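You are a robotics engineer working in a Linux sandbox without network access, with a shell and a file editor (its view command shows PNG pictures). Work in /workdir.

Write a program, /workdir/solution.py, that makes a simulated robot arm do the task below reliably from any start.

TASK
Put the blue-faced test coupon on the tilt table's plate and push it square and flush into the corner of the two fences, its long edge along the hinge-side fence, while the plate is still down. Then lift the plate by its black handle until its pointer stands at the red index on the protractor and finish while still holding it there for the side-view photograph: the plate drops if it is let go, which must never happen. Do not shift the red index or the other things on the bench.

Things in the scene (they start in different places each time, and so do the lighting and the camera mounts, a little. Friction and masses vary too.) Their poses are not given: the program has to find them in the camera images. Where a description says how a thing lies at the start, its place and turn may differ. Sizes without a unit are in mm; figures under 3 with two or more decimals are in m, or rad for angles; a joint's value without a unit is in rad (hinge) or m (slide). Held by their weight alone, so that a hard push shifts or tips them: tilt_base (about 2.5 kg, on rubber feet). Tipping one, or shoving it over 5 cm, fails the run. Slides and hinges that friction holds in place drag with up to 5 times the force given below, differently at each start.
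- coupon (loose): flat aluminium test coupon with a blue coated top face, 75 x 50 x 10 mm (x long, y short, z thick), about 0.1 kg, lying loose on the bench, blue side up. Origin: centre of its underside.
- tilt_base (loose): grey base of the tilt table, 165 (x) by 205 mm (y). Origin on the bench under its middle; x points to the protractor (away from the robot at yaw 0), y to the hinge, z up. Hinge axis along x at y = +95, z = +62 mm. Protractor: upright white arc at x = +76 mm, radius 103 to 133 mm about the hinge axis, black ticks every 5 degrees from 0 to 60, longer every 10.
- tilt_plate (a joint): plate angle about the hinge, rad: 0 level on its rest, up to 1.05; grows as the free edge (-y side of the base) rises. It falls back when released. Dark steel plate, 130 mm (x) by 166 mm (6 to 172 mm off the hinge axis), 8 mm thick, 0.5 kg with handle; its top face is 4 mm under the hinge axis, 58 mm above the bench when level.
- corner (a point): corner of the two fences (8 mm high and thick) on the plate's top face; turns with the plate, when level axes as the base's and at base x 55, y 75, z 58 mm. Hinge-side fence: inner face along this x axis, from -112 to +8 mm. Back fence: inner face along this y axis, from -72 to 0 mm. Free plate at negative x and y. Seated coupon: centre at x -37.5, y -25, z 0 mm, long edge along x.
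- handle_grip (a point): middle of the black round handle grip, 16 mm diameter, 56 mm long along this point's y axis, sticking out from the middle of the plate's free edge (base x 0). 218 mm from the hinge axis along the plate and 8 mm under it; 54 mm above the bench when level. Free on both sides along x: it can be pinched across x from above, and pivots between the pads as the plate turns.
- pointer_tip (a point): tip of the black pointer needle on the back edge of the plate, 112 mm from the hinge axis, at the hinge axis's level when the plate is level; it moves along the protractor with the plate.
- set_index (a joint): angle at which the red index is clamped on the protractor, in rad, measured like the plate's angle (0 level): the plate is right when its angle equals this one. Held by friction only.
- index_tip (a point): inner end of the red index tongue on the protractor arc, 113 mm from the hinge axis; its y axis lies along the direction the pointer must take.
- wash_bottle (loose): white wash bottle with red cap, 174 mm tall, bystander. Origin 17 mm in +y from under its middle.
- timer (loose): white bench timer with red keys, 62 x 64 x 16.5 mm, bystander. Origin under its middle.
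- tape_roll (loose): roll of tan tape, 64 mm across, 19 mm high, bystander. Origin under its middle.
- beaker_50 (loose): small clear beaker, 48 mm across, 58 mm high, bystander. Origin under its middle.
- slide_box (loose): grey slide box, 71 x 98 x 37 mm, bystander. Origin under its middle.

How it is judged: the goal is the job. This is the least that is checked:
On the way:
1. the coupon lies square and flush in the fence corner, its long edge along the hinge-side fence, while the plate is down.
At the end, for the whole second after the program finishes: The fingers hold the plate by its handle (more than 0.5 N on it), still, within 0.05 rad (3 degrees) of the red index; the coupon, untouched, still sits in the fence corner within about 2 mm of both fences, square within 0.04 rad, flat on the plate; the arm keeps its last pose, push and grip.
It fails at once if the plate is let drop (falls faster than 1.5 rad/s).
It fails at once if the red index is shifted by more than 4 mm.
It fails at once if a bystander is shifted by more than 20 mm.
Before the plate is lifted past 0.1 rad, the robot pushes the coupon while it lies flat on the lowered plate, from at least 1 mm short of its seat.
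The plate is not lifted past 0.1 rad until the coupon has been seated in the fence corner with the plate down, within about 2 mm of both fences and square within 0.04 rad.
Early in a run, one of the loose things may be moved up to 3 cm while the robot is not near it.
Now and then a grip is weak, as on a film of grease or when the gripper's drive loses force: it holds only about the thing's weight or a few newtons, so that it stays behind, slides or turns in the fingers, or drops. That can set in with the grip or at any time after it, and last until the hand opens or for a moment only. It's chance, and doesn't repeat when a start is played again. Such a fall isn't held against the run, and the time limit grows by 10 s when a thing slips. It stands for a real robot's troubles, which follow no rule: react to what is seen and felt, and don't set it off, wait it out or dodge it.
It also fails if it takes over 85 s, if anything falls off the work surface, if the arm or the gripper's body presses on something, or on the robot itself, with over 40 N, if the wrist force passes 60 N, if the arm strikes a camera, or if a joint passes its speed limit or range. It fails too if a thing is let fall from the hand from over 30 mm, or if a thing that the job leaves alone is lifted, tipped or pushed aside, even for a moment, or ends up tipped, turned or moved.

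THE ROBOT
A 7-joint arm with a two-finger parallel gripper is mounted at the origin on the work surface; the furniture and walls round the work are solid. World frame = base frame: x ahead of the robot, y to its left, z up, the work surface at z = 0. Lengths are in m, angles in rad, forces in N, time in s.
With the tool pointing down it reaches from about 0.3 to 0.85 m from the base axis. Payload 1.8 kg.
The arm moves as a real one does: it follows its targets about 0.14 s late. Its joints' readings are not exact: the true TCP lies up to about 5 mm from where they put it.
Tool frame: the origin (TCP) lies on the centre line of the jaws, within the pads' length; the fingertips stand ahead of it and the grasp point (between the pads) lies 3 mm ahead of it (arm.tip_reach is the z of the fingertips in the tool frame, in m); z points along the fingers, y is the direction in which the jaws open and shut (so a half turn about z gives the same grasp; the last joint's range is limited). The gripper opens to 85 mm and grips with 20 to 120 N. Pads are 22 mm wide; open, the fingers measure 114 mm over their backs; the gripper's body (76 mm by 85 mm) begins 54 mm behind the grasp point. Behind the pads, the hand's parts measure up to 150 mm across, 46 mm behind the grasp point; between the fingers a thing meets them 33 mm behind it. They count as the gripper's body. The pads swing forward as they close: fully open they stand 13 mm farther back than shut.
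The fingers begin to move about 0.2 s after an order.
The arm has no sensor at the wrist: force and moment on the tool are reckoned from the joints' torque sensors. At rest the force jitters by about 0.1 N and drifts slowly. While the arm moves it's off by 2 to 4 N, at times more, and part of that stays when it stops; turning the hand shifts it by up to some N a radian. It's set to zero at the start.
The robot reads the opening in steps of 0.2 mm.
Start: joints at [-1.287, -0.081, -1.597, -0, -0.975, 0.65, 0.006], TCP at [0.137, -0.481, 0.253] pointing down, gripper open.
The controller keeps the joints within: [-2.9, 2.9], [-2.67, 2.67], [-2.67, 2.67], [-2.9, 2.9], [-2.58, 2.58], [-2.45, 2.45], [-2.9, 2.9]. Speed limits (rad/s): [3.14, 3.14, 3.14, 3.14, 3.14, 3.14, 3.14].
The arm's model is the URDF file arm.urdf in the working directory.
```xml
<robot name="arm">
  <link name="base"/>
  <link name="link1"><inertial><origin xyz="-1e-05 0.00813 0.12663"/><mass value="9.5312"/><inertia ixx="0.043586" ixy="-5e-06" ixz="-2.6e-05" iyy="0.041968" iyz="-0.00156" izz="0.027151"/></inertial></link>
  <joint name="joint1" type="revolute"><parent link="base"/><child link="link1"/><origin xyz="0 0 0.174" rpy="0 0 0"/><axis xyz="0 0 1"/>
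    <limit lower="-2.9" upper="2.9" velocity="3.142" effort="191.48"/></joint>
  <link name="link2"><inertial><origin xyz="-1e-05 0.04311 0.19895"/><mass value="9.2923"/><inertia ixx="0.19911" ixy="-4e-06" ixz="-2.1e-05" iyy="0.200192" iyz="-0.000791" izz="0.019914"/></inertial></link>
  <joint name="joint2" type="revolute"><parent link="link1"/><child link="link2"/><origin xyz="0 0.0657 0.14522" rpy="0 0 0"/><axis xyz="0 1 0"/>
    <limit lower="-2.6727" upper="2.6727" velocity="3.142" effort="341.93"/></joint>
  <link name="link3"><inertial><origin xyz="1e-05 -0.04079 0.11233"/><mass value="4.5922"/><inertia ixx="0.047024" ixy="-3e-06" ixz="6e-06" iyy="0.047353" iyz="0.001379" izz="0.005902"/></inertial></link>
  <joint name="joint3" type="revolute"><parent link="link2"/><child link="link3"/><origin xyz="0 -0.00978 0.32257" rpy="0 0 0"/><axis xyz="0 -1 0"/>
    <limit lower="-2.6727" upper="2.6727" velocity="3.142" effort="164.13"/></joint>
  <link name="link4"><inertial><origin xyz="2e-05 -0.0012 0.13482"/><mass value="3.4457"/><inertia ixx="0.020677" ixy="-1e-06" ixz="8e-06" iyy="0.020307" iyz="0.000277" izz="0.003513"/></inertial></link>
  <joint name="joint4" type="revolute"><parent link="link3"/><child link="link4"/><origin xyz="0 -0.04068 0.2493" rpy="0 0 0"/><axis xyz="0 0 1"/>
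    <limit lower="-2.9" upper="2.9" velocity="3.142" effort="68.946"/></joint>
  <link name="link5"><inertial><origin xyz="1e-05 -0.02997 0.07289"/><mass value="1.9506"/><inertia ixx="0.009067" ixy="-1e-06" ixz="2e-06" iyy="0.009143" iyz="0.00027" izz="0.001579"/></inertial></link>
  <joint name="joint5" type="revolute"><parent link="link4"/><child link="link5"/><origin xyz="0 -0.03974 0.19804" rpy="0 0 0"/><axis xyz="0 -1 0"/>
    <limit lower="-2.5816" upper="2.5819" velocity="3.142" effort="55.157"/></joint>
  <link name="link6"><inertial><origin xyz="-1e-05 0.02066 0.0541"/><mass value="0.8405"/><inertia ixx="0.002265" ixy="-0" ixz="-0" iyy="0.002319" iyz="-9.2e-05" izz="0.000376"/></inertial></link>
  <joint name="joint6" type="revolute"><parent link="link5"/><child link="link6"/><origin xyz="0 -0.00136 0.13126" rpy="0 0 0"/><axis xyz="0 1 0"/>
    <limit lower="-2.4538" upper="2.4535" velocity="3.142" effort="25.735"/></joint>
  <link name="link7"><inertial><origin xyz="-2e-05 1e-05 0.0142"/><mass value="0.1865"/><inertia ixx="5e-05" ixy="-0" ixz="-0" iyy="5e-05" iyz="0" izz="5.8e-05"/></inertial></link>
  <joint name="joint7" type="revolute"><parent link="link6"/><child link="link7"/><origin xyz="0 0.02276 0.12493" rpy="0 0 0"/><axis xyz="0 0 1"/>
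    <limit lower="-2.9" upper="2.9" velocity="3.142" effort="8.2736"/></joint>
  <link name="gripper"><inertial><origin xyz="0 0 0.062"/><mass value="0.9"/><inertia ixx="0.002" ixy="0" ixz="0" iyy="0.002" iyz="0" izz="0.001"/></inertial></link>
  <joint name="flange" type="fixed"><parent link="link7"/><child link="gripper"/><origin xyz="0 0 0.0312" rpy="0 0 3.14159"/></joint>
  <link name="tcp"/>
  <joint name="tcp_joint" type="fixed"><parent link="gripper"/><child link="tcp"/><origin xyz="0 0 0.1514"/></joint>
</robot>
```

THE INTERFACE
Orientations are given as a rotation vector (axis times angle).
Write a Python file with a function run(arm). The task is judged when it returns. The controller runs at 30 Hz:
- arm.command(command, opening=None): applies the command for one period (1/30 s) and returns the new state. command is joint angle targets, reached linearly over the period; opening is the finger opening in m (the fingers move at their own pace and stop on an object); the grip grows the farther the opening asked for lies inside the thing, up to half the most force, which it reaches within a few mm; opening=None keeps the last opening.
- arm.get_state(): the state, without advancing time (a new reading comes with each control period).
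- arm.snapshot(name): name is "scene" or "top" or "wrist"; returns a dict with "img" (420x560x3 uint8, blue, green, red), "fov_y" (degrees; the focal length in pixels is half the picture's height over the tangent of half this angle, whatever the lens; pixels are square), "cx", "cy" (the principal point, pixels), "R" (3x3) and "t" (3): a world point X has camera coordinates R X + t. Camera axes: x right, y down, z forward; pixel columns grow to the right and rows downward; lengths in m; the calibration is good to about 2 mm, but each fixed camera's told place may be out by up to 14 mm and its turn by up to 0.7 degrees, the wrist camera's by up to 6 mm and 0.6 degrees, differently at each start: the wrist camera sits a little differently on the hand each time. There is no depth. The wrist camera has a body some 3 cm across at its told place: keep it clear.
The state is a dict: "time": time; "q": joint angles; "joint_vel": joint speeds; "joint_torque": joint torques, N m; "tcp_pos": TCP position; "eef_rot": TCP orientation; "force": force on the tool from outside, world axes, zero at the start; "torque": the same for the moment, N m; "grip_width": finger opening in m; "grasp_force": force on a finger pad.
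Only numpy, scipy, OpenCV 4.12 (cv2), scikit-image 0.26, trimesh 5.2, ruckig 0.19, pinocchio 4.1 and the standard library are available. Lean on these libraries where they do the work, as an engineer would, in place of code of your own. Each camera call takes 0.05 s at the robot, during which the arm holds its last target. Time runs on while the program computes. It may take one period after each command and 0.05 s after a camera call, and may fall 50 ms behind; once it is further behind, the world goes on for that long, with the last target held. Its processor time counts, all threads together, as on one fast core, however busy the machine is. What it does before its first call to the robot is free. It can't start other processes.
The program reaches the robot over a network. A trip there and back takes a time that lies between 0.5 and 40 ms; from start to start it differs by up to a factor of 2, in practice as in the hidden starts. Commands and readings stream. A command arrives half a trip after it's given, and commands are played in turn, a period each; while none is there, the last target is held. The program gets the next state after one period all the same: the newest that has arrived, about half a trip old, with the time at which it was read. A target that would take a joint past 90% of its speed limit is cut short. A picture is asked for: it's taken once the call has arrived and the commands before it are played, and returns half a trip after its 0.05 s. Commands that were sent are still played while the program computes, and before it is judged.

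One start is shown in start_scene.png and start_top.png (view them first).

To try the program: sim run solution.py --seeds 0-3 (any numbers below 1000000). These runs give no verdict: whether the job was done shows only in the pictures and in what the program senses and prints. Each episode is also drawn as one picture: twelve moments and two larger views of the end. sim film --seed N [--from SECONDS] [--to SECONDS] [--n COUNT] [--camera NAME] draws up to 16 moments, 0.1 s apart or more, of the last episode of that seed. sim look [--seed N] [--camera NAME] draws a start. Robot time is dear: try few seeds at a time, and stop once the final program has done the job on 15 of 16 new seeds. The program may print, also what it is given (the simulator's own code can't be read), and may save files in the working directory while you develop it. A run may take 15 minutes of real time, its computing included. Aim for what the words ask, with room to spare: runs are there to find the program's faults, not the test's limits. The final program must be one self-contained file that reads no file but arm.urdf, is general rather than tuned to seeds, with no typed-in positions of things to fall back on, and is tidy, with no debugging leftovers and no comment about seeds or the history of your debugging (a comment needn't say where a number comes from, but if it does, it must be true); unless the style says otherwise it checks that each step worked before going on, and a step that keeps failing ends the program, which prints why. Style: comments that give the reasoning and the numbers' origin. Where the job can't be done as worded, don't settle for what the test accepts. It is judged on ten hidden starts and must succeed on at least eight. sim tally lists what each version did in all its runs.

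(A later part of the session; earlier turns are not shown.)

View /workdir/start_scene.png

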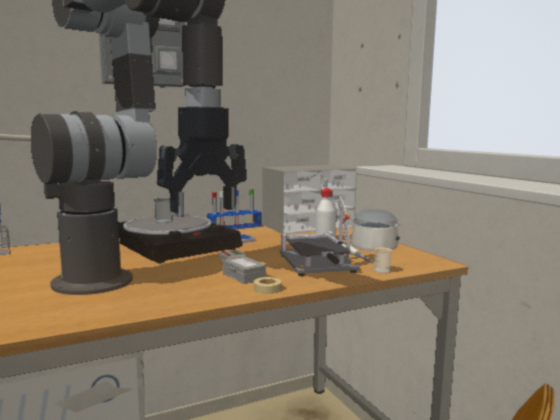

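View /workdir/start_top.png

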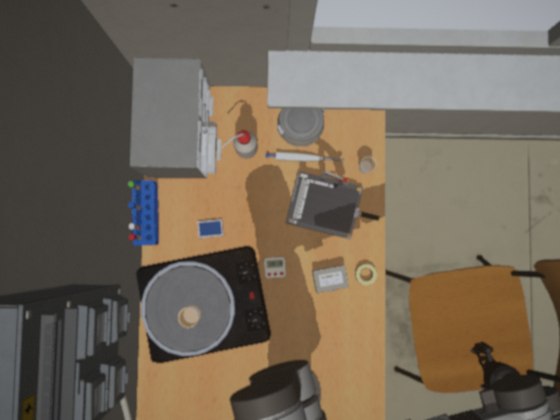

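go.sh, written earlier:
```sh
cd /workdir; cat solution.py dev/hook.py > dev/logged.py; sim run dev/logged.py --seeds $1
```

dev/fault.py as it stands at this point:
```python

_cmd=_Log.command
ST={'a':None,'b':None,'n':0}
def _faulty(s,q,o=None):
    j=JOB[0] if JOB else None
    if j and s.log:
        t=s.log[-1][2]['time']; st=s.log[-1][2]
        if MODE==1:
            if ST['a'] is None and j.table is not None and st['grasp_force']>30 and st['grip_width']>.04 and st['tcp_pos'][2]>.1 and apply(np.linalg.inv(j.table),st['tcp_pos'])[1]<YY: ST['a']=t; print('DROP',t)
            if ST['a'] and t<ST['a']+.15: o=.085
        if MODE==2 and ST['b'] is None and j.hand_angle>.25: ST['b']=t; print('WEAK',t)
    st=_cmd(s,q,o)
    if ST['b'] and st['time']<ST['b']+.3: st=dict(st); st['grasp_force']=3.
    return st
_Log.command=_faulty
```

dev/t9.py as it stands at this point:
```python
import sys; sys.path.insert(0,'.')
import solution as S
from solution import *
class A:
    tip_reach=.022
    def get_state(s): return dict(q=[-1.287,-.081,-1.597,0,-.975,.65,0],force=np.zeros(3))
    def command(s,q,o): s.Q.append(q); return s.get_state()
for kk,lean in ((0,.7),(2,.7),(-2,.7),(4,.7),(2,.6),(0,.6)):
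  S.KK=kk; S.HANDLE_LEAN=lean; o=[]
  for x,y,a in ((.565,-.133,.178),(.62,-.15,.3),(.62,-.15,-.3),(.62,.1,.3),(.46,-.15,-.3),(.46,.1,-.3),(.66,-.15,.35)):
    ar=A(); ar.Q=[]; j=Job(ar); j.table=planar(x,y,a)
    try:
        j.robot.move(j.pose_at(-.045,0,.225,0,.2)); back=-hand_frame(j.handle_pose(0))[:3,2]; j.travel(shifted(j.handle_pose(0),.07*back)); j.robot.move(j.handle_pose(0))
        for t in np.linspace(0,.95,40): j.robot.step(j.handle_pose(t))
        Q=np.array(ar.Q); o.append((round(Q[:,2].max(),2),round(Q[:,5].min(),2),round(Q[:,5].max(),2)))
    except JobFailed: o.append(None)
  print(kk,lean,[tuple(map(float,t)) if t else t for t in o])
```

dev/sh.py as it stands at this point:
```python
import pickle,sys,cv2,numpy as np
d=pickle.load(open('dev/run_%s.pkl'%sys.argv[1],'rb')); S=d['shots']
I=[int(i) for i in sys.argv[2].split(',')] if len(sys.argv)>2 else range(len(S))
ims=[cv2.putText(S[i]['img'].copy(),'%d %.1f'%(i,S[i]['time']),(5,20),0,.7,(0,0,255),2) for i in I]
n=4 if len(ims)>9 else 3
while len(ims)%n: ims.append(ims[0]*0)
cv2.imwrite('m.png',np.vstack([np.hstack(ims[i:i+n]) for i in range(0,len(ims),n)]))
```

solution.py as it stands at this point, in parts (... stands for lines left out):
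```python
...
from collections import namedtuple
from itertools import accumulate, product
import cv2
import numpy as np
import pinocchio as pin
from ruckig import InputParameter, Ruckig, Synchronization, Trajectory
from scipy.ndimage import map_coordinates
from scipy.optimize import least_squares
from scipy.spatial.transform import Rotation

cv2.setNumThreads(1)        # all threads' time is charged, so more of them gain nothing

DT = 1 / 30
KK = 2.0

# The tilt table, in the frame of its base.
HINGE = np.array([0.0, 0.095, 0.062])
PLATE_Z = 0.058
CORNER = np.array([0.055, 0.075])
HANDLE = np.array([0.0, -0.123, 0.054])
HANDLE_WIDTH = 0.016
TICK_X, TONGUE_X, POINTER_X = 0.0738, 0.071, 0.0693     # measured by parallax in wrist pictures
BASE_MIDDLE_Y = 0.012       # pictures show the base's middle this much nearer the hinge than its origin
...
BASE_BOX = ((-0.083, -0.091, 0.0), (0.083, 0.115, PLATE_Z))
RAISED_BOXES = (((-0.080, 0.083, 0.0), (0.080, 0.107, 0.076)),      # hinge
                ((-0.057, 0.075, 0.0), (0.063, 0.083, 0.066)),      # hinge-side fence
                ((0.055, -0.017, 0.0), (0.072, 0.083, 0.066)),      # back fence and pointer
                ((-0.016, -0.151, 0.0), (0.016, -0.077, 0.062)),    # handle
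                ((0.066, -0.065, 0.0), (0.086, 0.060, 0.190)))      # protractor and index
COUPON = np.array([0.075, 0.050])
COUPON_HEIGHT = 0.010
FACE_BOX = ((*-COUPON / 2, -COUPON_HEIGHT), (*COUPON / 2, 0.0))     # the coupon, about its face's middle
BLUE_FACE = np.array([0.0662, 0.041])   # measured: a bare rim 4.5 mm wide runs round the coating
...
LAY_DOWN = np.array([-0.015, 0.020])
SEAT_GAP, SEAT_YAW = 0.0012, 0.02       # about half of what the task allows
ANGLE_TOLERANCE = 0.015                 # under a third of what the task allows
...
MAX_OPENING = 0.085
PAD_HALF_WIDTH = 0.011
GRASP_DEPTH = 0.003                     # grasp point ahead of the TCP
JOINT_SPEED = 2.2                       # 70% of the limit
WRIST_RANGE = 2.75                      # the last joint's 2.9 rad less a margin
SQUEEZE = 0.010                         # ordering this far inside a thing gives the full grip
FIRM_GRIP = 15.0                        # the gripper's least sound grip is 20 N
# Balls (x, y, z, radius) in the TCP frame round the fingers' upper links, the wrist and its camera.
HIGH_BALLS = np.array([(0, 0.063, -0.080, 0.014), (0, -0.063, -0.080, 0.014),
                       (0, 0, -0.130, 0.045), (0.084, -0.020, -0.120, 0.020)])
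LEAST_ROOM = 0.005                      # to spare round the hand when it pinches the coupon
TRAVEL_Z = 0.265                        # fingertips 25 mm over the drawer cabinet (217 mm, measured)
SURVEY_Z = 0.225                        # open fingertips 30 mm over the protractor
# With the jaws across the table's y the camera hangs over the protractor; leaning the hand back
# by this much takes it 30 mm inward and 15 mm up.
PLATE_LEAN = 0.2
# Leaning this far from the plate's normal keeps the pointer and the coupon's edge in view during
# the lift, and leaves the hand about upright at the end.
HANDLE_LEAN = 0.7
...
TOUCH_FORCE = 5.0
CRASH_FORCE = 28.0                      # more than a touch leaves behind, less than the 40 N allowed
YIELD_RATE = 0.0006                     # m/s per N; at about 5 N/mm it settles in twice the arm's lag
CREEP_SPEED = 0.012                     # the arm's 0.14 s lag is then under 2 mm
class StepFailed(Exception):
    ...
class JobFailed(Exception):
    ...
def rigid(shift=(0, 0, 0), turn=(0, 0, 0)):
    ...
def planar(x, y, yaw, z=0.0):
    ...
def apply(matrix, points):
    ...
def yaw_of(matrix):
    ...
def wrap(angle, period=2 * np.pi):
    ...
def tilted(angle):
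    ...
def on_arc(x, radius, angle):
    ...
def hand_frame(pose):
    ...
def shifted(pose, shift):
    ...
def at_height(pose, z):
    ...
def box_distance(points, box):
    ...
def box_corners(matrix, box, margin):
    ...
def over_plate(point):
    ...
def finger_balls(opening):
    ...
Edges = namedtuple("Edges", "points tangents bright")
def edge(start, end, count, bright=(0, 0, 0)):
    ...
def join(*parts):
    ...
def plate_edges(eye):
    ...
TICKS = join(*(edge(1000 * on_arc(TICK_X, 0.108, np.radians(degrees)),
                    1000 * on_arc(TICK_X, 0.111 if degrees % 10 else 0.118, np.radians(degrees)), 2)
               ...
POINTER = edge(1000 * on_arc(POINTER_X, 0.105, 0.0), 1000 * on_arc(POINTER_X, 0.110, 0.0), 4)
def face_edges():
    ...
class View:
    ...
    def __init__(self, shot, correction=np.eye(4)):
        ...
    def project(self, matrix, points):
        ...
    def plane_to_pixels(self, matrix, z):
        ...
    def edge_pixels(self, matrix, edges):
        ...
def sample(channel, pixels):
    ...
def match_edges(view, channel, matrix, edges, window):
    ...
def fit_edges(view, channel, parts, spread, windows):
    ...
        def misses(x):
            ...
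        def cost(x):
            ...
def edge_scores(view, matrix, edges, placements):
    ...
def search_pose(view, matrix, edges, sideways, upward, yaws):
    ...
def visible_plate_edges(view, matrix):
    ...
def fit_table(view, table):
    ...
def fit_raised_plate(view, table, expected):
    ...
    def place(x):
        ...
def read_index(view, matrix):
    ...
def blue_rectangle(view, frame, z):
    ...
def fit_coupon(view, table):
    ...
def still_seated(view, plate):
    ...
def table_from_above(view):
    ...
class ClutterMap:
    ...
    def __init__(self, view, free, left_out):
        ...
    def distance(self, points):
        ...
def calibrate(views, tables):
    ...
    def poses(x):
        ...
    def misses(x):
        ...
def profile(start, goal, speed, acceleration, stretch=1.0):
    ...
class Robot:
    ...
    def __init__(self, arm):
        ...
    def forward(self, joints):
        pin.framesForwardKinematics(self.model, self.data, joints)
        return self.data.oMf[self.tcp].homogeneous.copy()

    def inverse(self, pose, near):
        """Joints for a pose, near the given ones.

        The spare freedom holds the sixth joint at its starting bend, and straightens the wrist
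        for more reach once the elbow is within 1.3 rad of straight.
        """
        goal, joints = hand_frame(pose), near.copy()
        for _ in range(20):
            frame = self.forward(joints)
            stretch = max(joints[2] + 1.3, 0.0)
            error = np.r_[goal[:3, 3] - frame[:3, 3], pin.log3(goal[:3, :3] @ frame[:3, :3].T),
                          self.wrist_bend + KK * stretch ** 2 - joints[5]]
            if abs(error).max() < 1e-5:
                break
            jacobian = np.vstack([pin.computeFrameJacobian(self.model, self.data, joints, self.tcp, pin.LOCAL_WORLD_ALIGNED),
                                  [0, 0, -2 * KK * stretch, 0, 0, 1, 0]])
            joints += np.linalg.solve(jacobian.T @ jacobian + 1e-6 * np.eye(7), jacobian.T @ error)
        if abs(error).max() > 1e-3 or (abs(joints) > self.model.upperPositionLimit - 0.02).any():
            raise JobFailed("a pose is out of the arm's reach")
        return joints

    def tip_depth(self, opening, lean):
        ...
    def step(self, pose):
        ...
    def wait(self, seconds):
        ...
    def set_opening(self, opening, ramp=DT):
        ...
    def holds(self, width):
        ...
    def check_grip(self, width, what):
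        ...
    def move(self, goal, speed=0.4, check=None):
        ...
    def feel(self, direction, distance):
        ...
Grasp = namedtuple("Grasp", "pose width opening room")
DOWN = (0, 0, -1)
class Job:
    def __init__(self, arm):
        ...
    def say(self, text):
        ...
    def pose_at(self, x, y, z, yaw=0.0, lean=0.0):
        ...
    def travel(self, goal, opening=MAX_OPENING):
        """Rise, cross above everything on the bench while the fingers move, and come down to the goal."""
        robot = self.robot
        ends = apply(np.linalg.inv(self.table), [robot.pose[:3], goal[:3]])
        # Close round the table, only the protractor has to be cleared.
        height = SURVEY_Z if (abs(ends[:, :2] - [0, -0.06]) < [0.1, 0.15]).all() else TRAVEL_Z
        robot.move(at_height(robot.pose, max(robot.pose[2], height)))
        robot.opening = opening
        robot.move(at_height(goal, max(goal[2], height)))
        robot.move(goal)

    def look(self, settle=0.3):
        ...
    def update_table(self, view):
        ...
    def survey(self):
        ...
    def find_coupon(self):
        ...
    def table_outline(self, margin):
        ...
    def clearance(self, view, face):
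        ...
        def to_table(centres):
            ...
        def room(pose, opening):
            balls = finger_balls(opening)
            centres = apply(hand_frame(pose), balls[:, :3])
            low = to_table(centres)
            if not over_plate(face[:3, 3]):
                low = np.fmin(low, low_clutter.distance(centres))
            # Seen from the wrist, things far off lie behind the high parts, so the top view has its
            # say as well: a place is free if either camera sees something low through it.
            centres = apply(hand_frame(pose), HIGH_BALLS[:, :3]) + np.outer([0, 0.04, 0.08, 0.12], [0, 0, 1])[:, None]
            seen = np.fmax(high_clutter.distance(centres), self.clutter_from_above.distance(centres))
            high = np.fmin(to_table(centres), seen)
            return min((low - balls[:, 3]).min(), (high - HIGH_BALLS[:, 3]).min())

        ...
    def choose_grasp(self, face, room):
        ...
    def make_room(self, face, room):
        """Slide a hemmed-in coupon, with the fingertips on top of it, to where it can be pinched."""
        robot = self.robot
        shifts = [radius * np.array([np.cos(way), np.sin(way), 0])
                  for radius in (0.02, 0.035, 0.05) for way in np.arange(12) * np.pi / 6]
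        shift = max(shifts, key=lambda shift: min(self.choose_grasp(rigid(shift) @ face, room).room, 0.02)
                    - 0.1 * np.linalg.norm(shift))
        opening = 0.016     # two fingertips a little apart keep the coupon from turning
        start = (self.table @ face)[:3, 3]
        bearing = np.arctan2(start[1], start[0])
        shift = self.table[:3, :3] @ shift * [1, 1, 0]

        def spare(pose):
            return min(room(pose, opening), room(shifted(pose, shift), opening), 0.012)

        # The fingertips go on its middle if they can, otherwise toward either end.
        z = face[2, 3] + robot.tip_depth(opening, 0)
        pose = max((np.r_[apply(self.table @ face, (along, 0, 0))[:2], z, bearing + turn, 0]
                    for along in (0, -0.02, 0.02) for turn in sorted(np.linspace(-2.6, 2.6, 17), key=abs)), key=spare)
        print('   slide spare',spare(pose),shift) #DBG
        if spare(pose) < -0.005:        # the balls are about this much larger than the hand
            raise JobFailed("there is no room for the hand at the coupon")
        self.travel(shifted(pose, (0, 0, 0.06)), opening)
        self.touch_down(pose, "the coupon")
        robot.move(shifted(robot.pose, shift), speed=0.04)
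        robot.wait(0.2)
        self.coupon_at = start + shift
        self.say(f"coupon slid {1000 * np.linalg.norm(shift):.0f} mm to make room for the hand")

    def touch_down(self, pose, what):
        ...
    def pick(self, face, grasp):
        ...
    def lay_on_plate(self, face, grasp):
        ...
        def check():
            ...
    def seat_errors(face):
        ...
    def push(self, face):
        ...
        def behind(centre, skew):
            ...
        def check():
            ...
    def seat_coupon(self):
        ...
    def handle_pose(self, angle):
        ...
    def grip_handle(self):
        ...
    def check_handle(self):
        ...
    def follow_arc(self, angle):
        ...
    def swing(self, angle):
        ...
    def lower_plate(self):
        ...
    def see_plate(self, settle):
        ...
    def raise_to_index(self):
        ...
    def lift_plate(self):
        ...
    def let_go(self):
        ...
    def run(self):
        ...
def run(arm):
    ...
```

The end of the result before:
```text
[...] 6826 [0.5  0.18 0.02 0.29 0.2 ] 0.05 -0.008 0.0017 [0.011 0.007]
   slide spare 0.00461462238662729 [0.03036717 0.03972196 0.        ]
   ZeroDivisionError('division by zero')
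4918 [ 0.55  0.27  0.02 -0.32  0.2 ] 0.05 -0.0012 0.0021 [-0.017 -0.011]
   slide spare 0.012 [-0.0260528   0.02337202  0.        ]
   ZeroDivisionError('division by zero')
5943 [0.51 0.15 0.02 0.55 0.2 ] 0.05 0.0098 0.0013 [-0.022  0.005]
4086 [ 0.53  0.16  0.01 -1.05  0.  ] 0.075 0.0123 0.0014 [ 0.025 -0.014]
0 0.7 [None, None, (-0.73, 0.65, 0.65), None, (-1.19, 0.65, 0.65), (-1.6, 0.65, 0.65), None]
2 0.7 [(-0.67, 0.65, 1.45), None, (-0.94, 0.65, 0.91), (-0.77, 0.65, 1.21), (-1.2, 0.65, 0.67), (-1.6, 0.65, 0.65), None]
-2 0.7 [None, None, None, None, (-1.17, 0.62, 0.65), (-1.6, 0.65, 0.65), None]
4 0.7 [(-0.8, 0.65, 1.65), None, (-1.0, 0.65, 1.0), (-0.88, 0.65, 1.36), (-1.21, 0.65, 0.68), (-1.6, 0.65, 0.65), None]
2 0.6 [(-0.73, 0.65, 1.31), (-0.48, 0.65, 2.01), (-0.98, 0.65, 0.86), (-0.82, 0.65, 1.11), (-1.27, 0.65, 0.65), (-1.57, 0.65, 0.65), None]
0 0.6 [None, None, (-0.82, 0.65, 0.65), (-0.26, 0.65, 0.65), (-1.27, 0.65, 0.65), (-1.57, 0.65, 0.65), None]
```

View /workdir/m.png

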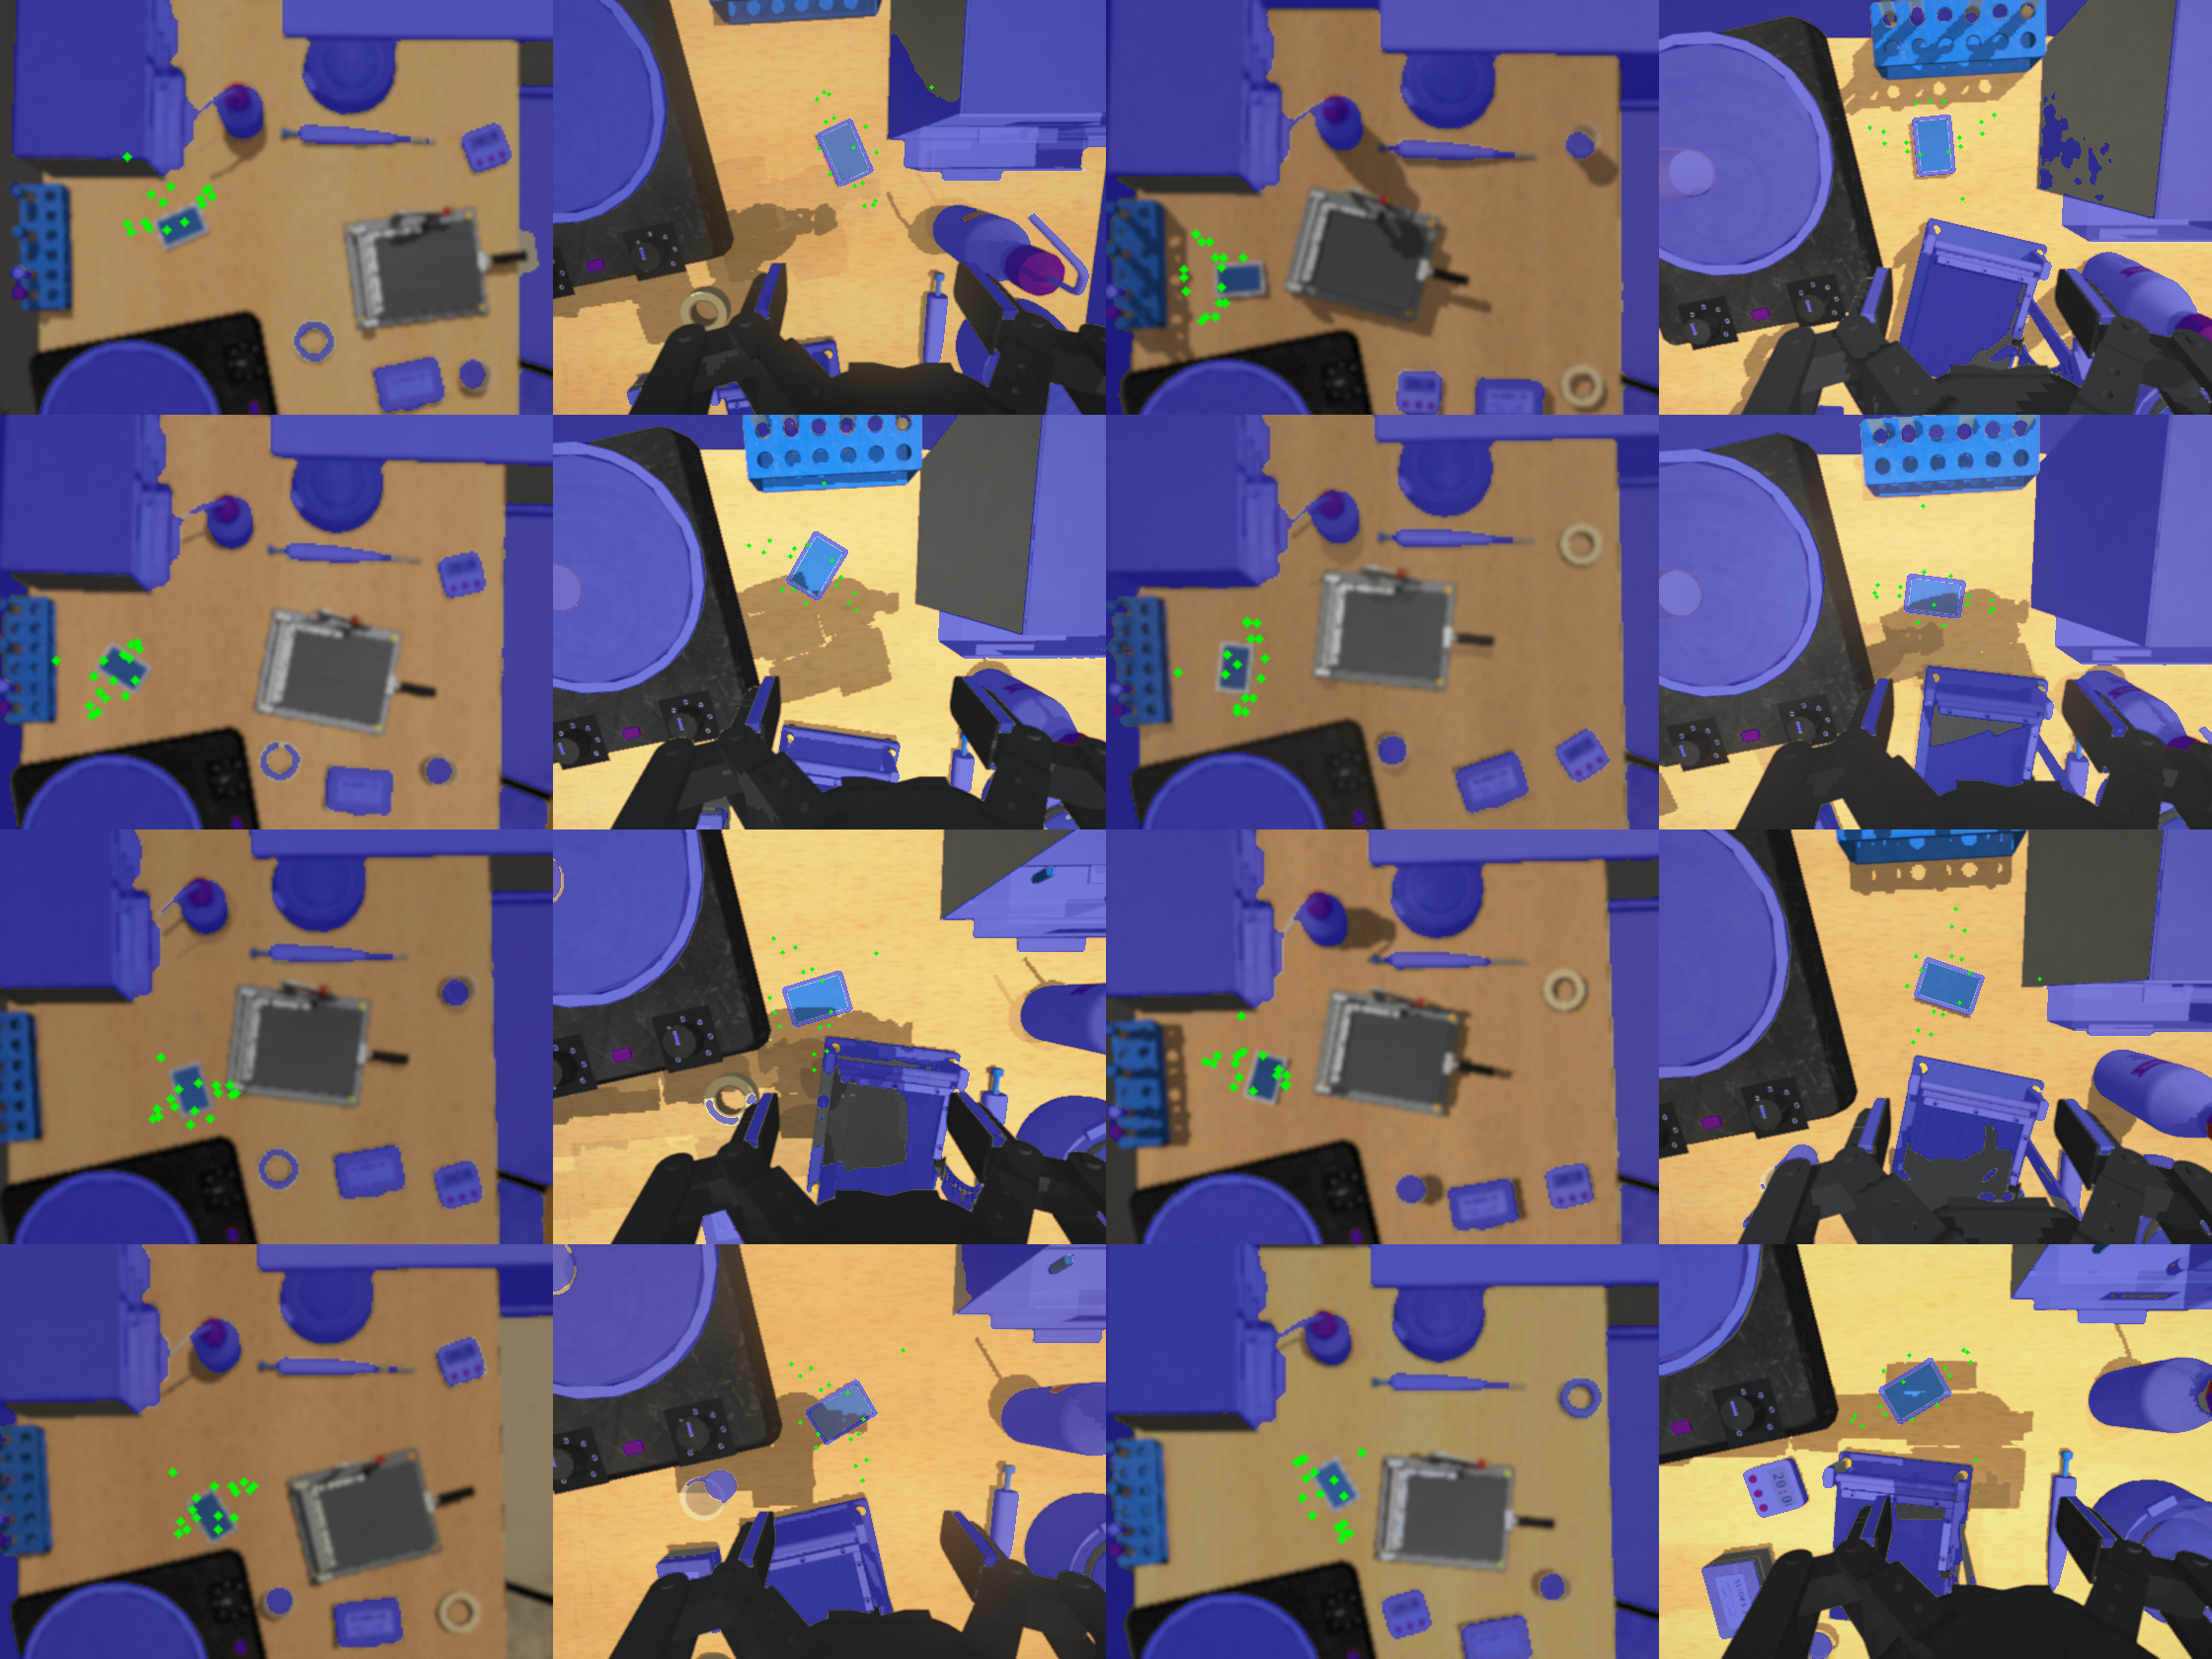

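```bash
cd /workdir; cat dev/ed.py - > dev/e.py <<'E'
rep("np.outer([0, 0.04, 0.08, 0.12], [0, 0, 1])[:, None]\n","np.outer([0, 0.04, 0.08, 0.13], [0, 0, 1])[:, None]\n            centres[..., 2] = np.minimum(centres[..., 2], TALLEST)\n")
rep("TRAVEL_Z = 0.265                        # fingertips 25 mm over the drawer cabinet (217 mm, measured)","TALLEST = 0.22                          # the drawer cabinet, measured by parallax\nTRAVEL_Z = TALLEST + 0.045              # the fingertips pass about 25 mm over it")
rep("        robot.move(at_height(goal, max(goal[2], height)))\n","        # Leaning far while high up would stretch the arm out, so most of it waits for the descent.\n        robot.move(np.r_[goal[:2], max(goal[2], height), goal[3], min(goal[4], 0.3)])\n")
rep("DT = 1 / 30\nKK = 2.0\n","DT = 1 / 30\n")
rep("KK * stretch ** 2","3 * stretch ** 2")
rep("-2 * KK * stretch","-6 * stretch")
rep('''and straightens the wrist
        for more reach once the elbow is within 1.3 rad of straight.''','''and bends it further, which
        adds reach, once the elbow is within 1.3 rad of straight.''')
save()
E
python dev/e.py; sed -i 's/for kk,lean in .*/for kk,lean in ((3,.7),):/' dev/t9.py; python dev/t9.py; python dev/t8.py 4007 4918;  f(){ (cat solution.py dev/hook.py dev/fault.py; echo "MODE=$1; YY=$3") > dev/faulty.py; sim run dev/faulty.py --seeds $2; }; f 2 9 0; bash dev/go.sh 11; bash dev/go.sh 14
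```

```text
3 0.7 [(-0.8, 0.65, 1.4), None, (-1.05, 0.65, 0.84), (-0.89, 0.65, 1.15), (-1.35, 0.65, 0.65), (-1.6, 0.65, 0.65), None]
4007 [ 0.59  0.26  0.02 -1.15  0.2 ] 0.05 -0.0139 0.0024 [-0.02  -0.011]
   slide spare 0.00022900539084313304 [-0.04951391 -0.00695505 -0.        ]
   ZeroDivisionError('division by zero')
4918 [ 0.55  0.27  0.02 -0.32  0.2 ] 0.05 -0.0 0.0025 [-0.017 -0.011]
   slide spare 0.012 [-0.01488731  0.01335544  0.        ]
   ZeroDivisionError('division by zero')
seed 9: ran (77.94 s, 0.74 s of it while the program computed)
  peaks (forces smoothed over 0.04 s; joint_speed as a share of its limit): {'wrist_N': 12.42, 'joint_speed': 0.7}
  printed:
      5.7 s  index at 0.401 rad (views: [0.401 0.4   0.403]); views agree to 0.3 mm
       room -13.9 0.05 [ 0.591  0.255  0.018 -1.151  0.2  ]
       slide spare 0.00022837317101123689 [-0.04951373 -0.00695628 -0.        ]
     13.7 s  coupon slid 50 mm to make room for the hand
       room 28.6 0.05 [ 0.542  0.248  0.018 -1.141  0.2  ]
     23.3 s  starting over: no firm grip on the coupon (50 mm, 7 N)
       room 28.3 0.05 [ 0.542  0.249  0.018 -1.144  0.2  ]
     41.2 s  coupon laid on the plate
     43.3 s  coupon's gaps [31.5 29.9] mm, -0.001 rad off square
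     52.8 s  coupon's gaps [-0.4  0.1] mm, -0.003 rad off square
     59.3 s  +0.323 rad to the index; the handle has moved 0.0 mm in the fingers
       sag 0.008 give [0. 0.] F [ 2.2 -0.1 -4.1]
    WEAK 59.9167
     61.9 s  starting over: no firm grip on the handle (14 mm, 3 N)
     66.5 s  coupon's gaps [-0.3  0.1] mm, -0.001 rad off square
     73.0 s  +0.323 rad to the index; the handle has moved 0.0 mm in the fingers
       sag 0.008 give [0. 0.] F [ 4.6 -1.7 -5.5]
     74.7 s  +0.028 rad to the index; the handle has moved 0.8 mm in the fingers
       sag 0.011 give [1. 0.] F [ 4.9  1.  -5.3]
     75.7 s  +0.001 rad to the index; the handle has moved 0.7 mm in the fingers
       sag 0.012 give [1.1 0.2] F [-1.6  3.8 -4.8]
     76.5 s  +0.001 rad to the index; the handle has moved 1.1 mm in the fingers
       sag 0.014 give [1.1 0.2] F [-2.3  3.6 -5.1]
       coupon [-0.1 -0.1  5. ] [28] 26
     76.5 s  holding the plate at the index
    dev/run_4008.pkl corr [ 2.2  0.5 -2.2] tab [ 0.5098 -0.1362  0.0016] 0.129 herr 3.7
seed 9 drawn, picture: /workdir/pics/film_24_9.png
1 run
seed 11: ran (45.53 s, 0.37 s of it while the program computed)
  peaks (forces smoothed over 0.04 s; joint_speed as a share of its limit): {'wrist_N': 11.35, 'joint_speed': 0.69}
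  printed:
      6.1 s  index at 0.737 rad (views: [0.729 0.739 0.737]); views agree to 0.3 mm
       room 19.7 0.05 [0.508 0.325 0.018 1.662 0.2  ]
     20.0 s  coupon laid on the plate
     22.2 s  coupon's gaps [31.8 28. ] mm, -0.002 rad off square
     32.0 s  coupon's gaps [0.9 0.2] mm, -0.005 rad off square
     38.8 s  +0.650 rad to the index; the handle has moved 0.0 mm in the fingers
       sag 0.0 give [ 0. -0.] F [ 2.8 -0.9 -1.6]
     40.5 s  +0.357 rad to the index; the handle has moved 1.4 mm in the fingers
       sag 0.0 give [0.4 0.2] F [ 1.   6.6 -3.6]
     42.2 s  +0.058 rad to the index; the handle has moved 1.3 mm in the fingers
       sag 0.0 give [0.2 2.3] F [-3.2  5.7 -2. ]
     43.3 s  +0.004 rad to the index; the handle has moved 1.8 mm in the fingers
       sag 0.004 give [-0.3  2.6] F [-4.2  3.9 -1.3]
     44.1 s  +0.004 rad to the index; the handle has moved 1.9 mm in the fingers
       sag 0.004 give [-0.3  2.6] F [-4.2  3.9 -1.3]
       coupon [-0.8  0.5 -2.5] [46] 32
     44.1 s  holding the plate at the index
    dev/run_7368.pkl corr [1.7 5.3 1.4] tab [5.520e-01 1.019e-01 3.000e-04] -0.242 herr 3.5
seed 11 drawn, picture: /workdir/pics/film_25_11.png
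1 run
seed 14: ran (42.98 s, 0.17 s of it while the program computed)
  peaks (forces smoothed over 0.04 s; joint_speed as a share of its limit): {'wrist_N': 12.49, 'joint_speed': 0.67}
  printed:
      5.6 s  index at 0.560 rad (views: [0.555 0.561 0.56 ]); views agree to 0.3 mm
       room 32.7 0.05 [0.531 0.196 0.018 1.008 0.2  ]
     19.5 s  coupon laid on the plate
     21.7 s  coupon's gaps [30.6 30.8] mm, 0.000 rad off square
     31.3 s  coupon's gaps [ 0. -0.] mm, -0.001 rad off square
     37.7 s  +0.480 rad to the index; the handle has moved 0.0 mm in the fingers
       sag 0.003 give [ 0. -0.] F [-0.6 -4.6 -2. ]
     39.4 s  +0.191 rad to the index; the handle has moved 0.2 mm in the fingers
       sag 0.008 give [ 0. -0.] F [ 1.5 -0.3 -3.9]
     40.9 s  -0.002 rad to the index; the handle has moved 0.2 mm in the fingers
       sag 0.008 give [0.3 1. ] F [ 4.9  4.7 -4.6]
     41.6 s  -0.002 rad to the index; the handle has moved 0.2 mm in the fingers
       sag 0.008 give [0.3 1. ] F [ 5.   4.7 -4.7]
       coupon [-0.3  0.6  1.8] [23] 30
     41.6 s  holding the plate at the index
    dev/run_5599.pkl corr [ 0.3  3.  -0.2] tab [ 0.5655 -0.1338  0.0016] 0.181 herr 3.9
seed 14 drawn, picture: /workdir/pics/film_26_14.png
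1 run
```

```bash
cd /workdir; python - <<'E'
s=open('dev/fault.py').read()
s=s.replace("        if MODE==2 and","""        if MODE==3:
            if ST['a'] is None and j.hand_angle>.55: ST['a']=t; print('PLATEDROP',t)
            if ST['a'] and t<ST['a']+.15: o=.03
        if MODE==2 and""")
open('dev/fault.py','w').write(s)
E
sed -i 's/(.62,-.15,.3),/(.6,-.15,.26),(.59,-.14,.25),/' dev/t9.py; python dev/t9.py
f(){ (cat solution.py dev/hook.py dev/fault.py; echo "MODE=$1; YY=$3") > dev/faulty.py; sim run dev/faulty.py --seeds $2 | grep -v sag; }; f 3 12 0; f 1 15 0.1
```

```text
3 0.7 [(-0.8, 0.65, 1.4), (-0.63, 0.65, 1.98), (-0.69, 0.65, 1.75), (-1.05, 0.65, 0.84), (-0.89, 0.65, 1.15), (-1.35, 0.65, 0.65), (-1.6, 0.65, 0.65), None]
seed 12: ran (58.04 s, 0.84 s of it while the program computed)
  peaks (forces smoothed over 0.04 s; joint_speed as a share of its limit): {'wrist_N': 14.75, 'joint_speed': 0.68}
  printed:
      5.9 s  index at 0.723 rad (views: [0.718 0.723 0.724]); views agree to 0.3 mm
       room 35.1 0.05 [0.513 0.317 0.018 1.027 0.2  ]
     20.3 s  coupon laid on the plate
     22.4 s  coupon's gaps [29.5 29.2] mm, 0.002 rad off square
     31.9 s  coupon's gaps [-0.1  0.4] mm, 0.002 rad off square
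     38.5 s  +0.653 rad to the index; the handle has moved 0.0 mm in the fingers
     40.3 s  +0.347 rad to the index; the handle has moved 0.5 mm in the fingers
    PLATEDROP 40.9333
     41.2 s  starting over: no firm grip on the handle (16 mm, 8 N)
     44.7 s  coupon's gaps [0.2 0.3] mm, 0.003 rad off square
     51.4 s  +0.641 rad to the index; the handle has moved 0.0 mm in the fingers
     53.1 s  +0.345 rad to the index; the handle has moved 0.2 mm in the fingers
     54.8 s  +0.049 rad to the index; the handle has moved 0.6 mm in the fingers
     55.9 s  +0.000 rad to the index; the handle has moved 0.5 mm in the fingers
     56.7 s  -0.000 rad to the index; the handle has moved 0.5 mm in the fingers
       coupon [-0.1 -0.2 -1.9] [27] 24
     56.7 s  holding the plate at the index
    dev/run_7226.pkl corr [-1.3  0.2 -4.5] tab [ 0.5289 -0.0231  0.0006] -0.158 herr 3.1
seed 12 drawn, picture: /workdir/pics/film_27_12.png
1 run
seed 15: ran (8.97 s, 0.23 s of it while the program computed)
  peaks (forces smoothed over 0.04 s; joint_speed as a share of its limit): {'wrist_N': 1.72, 'joint_speed': 0.65}
  printed:
      5.5 s  index at 0.564 rad (views: [0.562 0.565 0.564]); views agree to 0.3 mm
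       room -22.2 0.05 [0.633 0.209 0.018 2.316 0.2  ]
       slide spare -0.026728241308915823 [-0.03415192 -0.03651912  0.        ]
    Traceback (most recent call last):
      File "/workdir/dev/faulty.py", line 1133, in run
        JOB.append(Job(L)); JOB[0].run()
                            ~~~~~~~~~~^^
      File "/workdir/dev/faulty.py", line 1102, in run
        self.seat_coupon()
        ~~~~~~~~~~~~~~~~^^
      File "/workdir/dev/faulty.py", line 976, in seat_coupon
        self.make_room(face, room)
        ~~~~~~~~~~~~~~^^^^^^^^^^^^
      File "/workdir/dev/faulty.py", line 839, in make_room
        raise JobFailed("there is no room for the hand at the coupon")
    program.JobFailed: there is no room for the hand at the coupon
    
    dev/run_5640.pkl corr [-5.8  1.9 -4.4] tab [ 0.5394 -0.069   0.0007] -0.228 herr 0.0
seed 15 drawn, picture: /workdir/pics/film_28_15.png
1 run
```

```bash
cd /workdir; python dev/t8.py 5640 4008; cp m.png m1.png; python dev/sh.py 5640 0,2,4; python -c "
import cv2,numpy as np
a=cv2.imread('m1.png')[:,:1680];b=cv2.imread('m.png'); cv2.imwrite('m.png',np.vstack([a,b]))"
```

View /workdir/m.png

```text
5640 [0.63 0.21 0.02 2.32 0.2 ] 0.05 -0.0222 0.0024 [-0.024 -0.016]
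   slide spare -0.026728241308915823 [-0.03415192 -0.03651912  0.        ]
   JobFailed('there is no room for the hand at the coupon')
4008 [ 0.59  0.26  0.02 -1.15  0.2 ] 0.05 -0.0139 0.0018 [-0.02  -0.011]
   slide spare 0.00022837317101123689 [-0.04951373 -0.00695628 -0.        ]
   ZeroDivisionError('division by zero')
```

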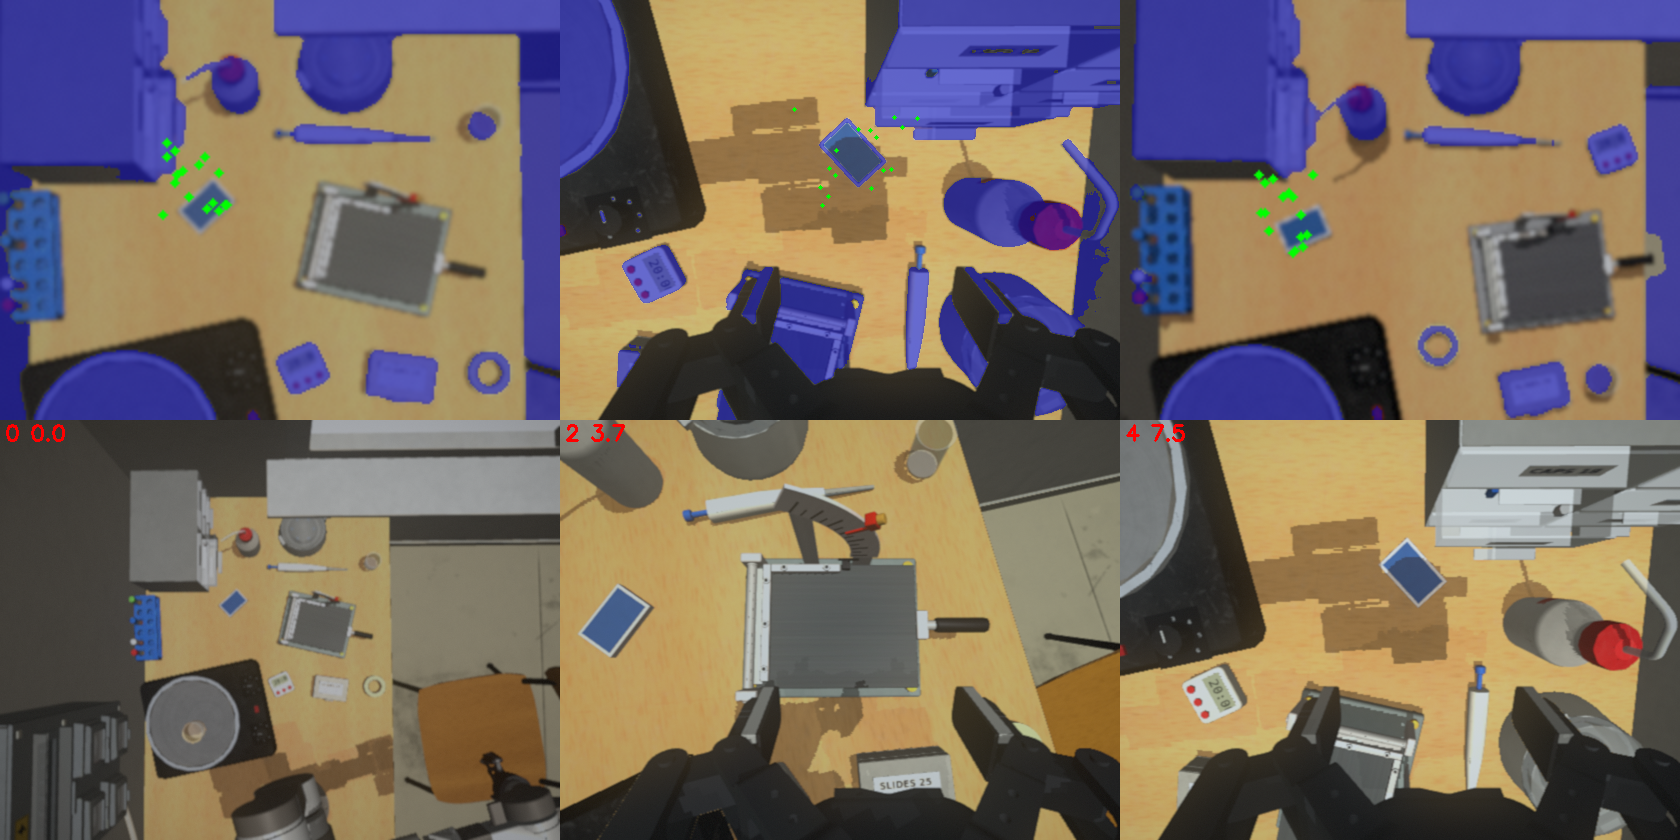

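```bash
cd /workdir; cat dev/ed.py - > dev/e.py <<'E'
between("        # The fingertips go on its middle if","        print('   slide",'''        def pressing(along, turn, lean):
            """Hand pose with the pads' lowest corners on the coupon's long axis."""
            ahead = self.arm.tip_reach * np.sin(lean) - PAD_HALF_WIDTH * np.cos(lean) * np.sign(lean)
            spot = apply(self.table @ face, (along, 0, 0)) - ahead * planar(0, 0, bearing + turn)[:3, 0]
            return np.r_[spot[:2], face[2, 3] + robot.tip_depth(opening, lean), bearing + turn, lean]

        # Upright on its middle if there is room; otherwise toward an end, or leaning away from the
        # obstacle. At 0.6 rad no part of the hand, camera included, is ahead of the fingertips.
        pose = max((pressing(along, turn, lean) for lean in (0.0, 0.3, 0.6) for along in (0.0, -0.015, 0.015)
                    for turn in sorted(np.linspace(-2.6, 2.6, 17), key=abs)), key=spare)
''')
rep("spare(pose),shift) #DBG","spare(pose),shift,np.round(pose,2)) #DBG")
rep("(0, 0, -0.130, 0.045), (0.084,","(0, 0, -0.110, 0.045), (0, 0, -0.190, 0.045), (0.084,")
save()
E
python dev/e.py; cat > dev/t10.py <<'E'
import sys; sys.path.insert(0,'.')
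from solution import *
import pickle,time,glob,io,contextlib
class A:
    tip_reach=.022
    def get_state(s): return dict(q=[-1.287,-.081,-1.597,0,-.975,.65,0])
rng=np.random.default_rng(0)
for n in '4008 7368 7226 7235 6826 4918 5943 4086 5640 5599 5484 4302 6394 7163 6596'.split():
    d=pickle.load(open('dev/run_%s.pkl'%n,'rb')); S=d['shots']; c=S[4]; j=Job(A()); j.table=c['table']; top=View(S[0]); rt=table_from_above(top); rc=blue_rectangle(top,np.eye(4),.01)
    shift=(rt-j.table)[:3,3]*[1,1,0]; top.camera=top.camera@rigid(shift); j.clutter_from_above=ClutterMap(top,top.low,[box_corners(rigid(-shift)@rc,FACE_BOX,.008),*j.table_outline(.012)])
    v=View(c,c['corr']); face,_=fit_coupon(v,j.table); room=j.clearance(v,face); f0=np.linalg.inv(j.table)@rigid(-shift)@rc; f0=planar(*f0[:2,3],0,.01); o=[]
    def boom(p,op): raise KeyError(p)
    j.travel=boom
    for k in range(9):
        f=face if k==0 else f0@planar(.028*np.cos(k*np.pi/4),.028*np.sin(k*np.pi/4),rng.uniform(-1.6,1.6))
        if j.choose_grasp(f,room).room>=LEAST_ROOM: o.append('.'); continue
        b=io.StringIO(); t=time.time()
        try:
            with contextlib.redirect_stdout(b): j.make_room(f,room)
        except KeyError as e:
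            w=b.getvalue().replace('[',' ').replace(']',' ').split(); sh=j.table[:3,:3].T@np.array(w[3:6],float)
            o.append('s%d/L%.1f/%d'%(float(w[2])*1e3,e.args[0][4],1e3*j.choose_grasp(rigid(sh)@f,room).room))
        except JobFailed: o.append('FAIL')
    print(n,*o)
print(time.time()-t)
E
python dev/t10.py;f(){ (cat solution.py dev/hook.py dev/fault.py; echo "MODE=$1; YY=$3") > dev/faulty.py; sim run dev/faulty.py --seeds $2 | grep -v sag; }; f 1 15 0.1
```

```text
4008 s12/L0.6/30 s12/L0.3/19 s12/L0.0/20 . . . . s12/L0.3/20 s12/L0.6/29
7368 . . . . . s12/L0.0/20 . s12/L0.3/26 .
7226 . . . . . . . . .
7235 . . . . . . . . s12/L0.0/19
6826 s12/L0.6/18 . . s12/L0.0/23 s8/L0.6/25 s12/L0.6/14 s12/L0.6/19 s12/L0.6/28 s12/L0.3/21
4918 s12/L0.0/19 . . . . . . . s12/L0.0/22
5943 . . s12/L0.3/22 s12/L0.6/30 s12/L0.6/19 s12/L0.6/26 . . .
4086 . . . . . s12/L0.3/19 s12/L0.3/21 . .
5640 s9/L0.6/12 s8/L0.6/13 s12/L0.6/5 s12/L0.3/26 . . . s12/L0.3/21 s12/L0.6/20
5599 . . . s12/L0.0/27 . s12/L0.0/24 . . .
5484 . s12/L0.6/19 s12/L0.3/29 . . . . . s12/L0.6/21
4302 . . . s12/L0.6/20 s12/L0.6/27 s12/L0.6/20 . . .
6394 . . . s12/L0.0/21 s12/L0.3/30 . . . .
7163 . . . . . . . . .
6596 . . . s12/L0.0/23 s12/L0.3/24 s12/L0.6/21 . . .
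0.3309931755065918
seed 15: ran (52.33 s, 0.49 s of it while the program computed)
  peaks (forces smoothed over 0.04 s; joint_speed as a share of its limit): {'wrist_N': 10.96, 'joint_speed': 0.68}
  printed:
      5.6 s  index at 0.564 rad (views: [0.562 0.565 0.564]); views agree to 0.3 mm
       room -23.6 0.05 [0.633 0.209 0.018 2.316 0.2  ]
       slide spare 0.008999183803305402 [-0.03415459 -0.03651663  0.        ] [0.62 0.22 0.03 1.62 0.6 ]
     12.9 s  coupon slid 50 mm to make room for the hand
       room 6.0 0.075 [ 0.598  0.179  0.009 -2.384  0.   ]
    DROP 25.2083
     25.5 s  starting over: the coupon slipped from the fingers
     29.4 s  coupon's gaps [49.7 25.7] mm, -0.003 rad off square
     39.5 s  coupon's gaps [-0.4  0.5] mm, -0.006 rad off square
     46.2 s  +0.465 rad to the index; the handle has moved 0.0 mm in the fingers
     48.0 s  +0.193 rad to the index; the handle has moved 0.1 mm in the fingers
     49.4 s  +0.002 rad to the index; the handle has moved 0.1 mm in the fingers
     50.2 s  -0.002 rad to the index; the handle has moved 0.2 mm in the fingers
     51.0 s  -0.003 rad to the index; the handle has moved 0.3 mm in the fingers
       coupon [-0.1 -0.2 -0.9] [28] 25
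     51.0 s  holding the plate at the index
    dev/run_5642.pkl corr [-5.8  1.8 -4.5] tab [ 0.5392 -0.0699  0.0007] -0.222 herr 2.1
seed 15 drawn, picture: /workdir/pics/film_29_15.png
1 run
```

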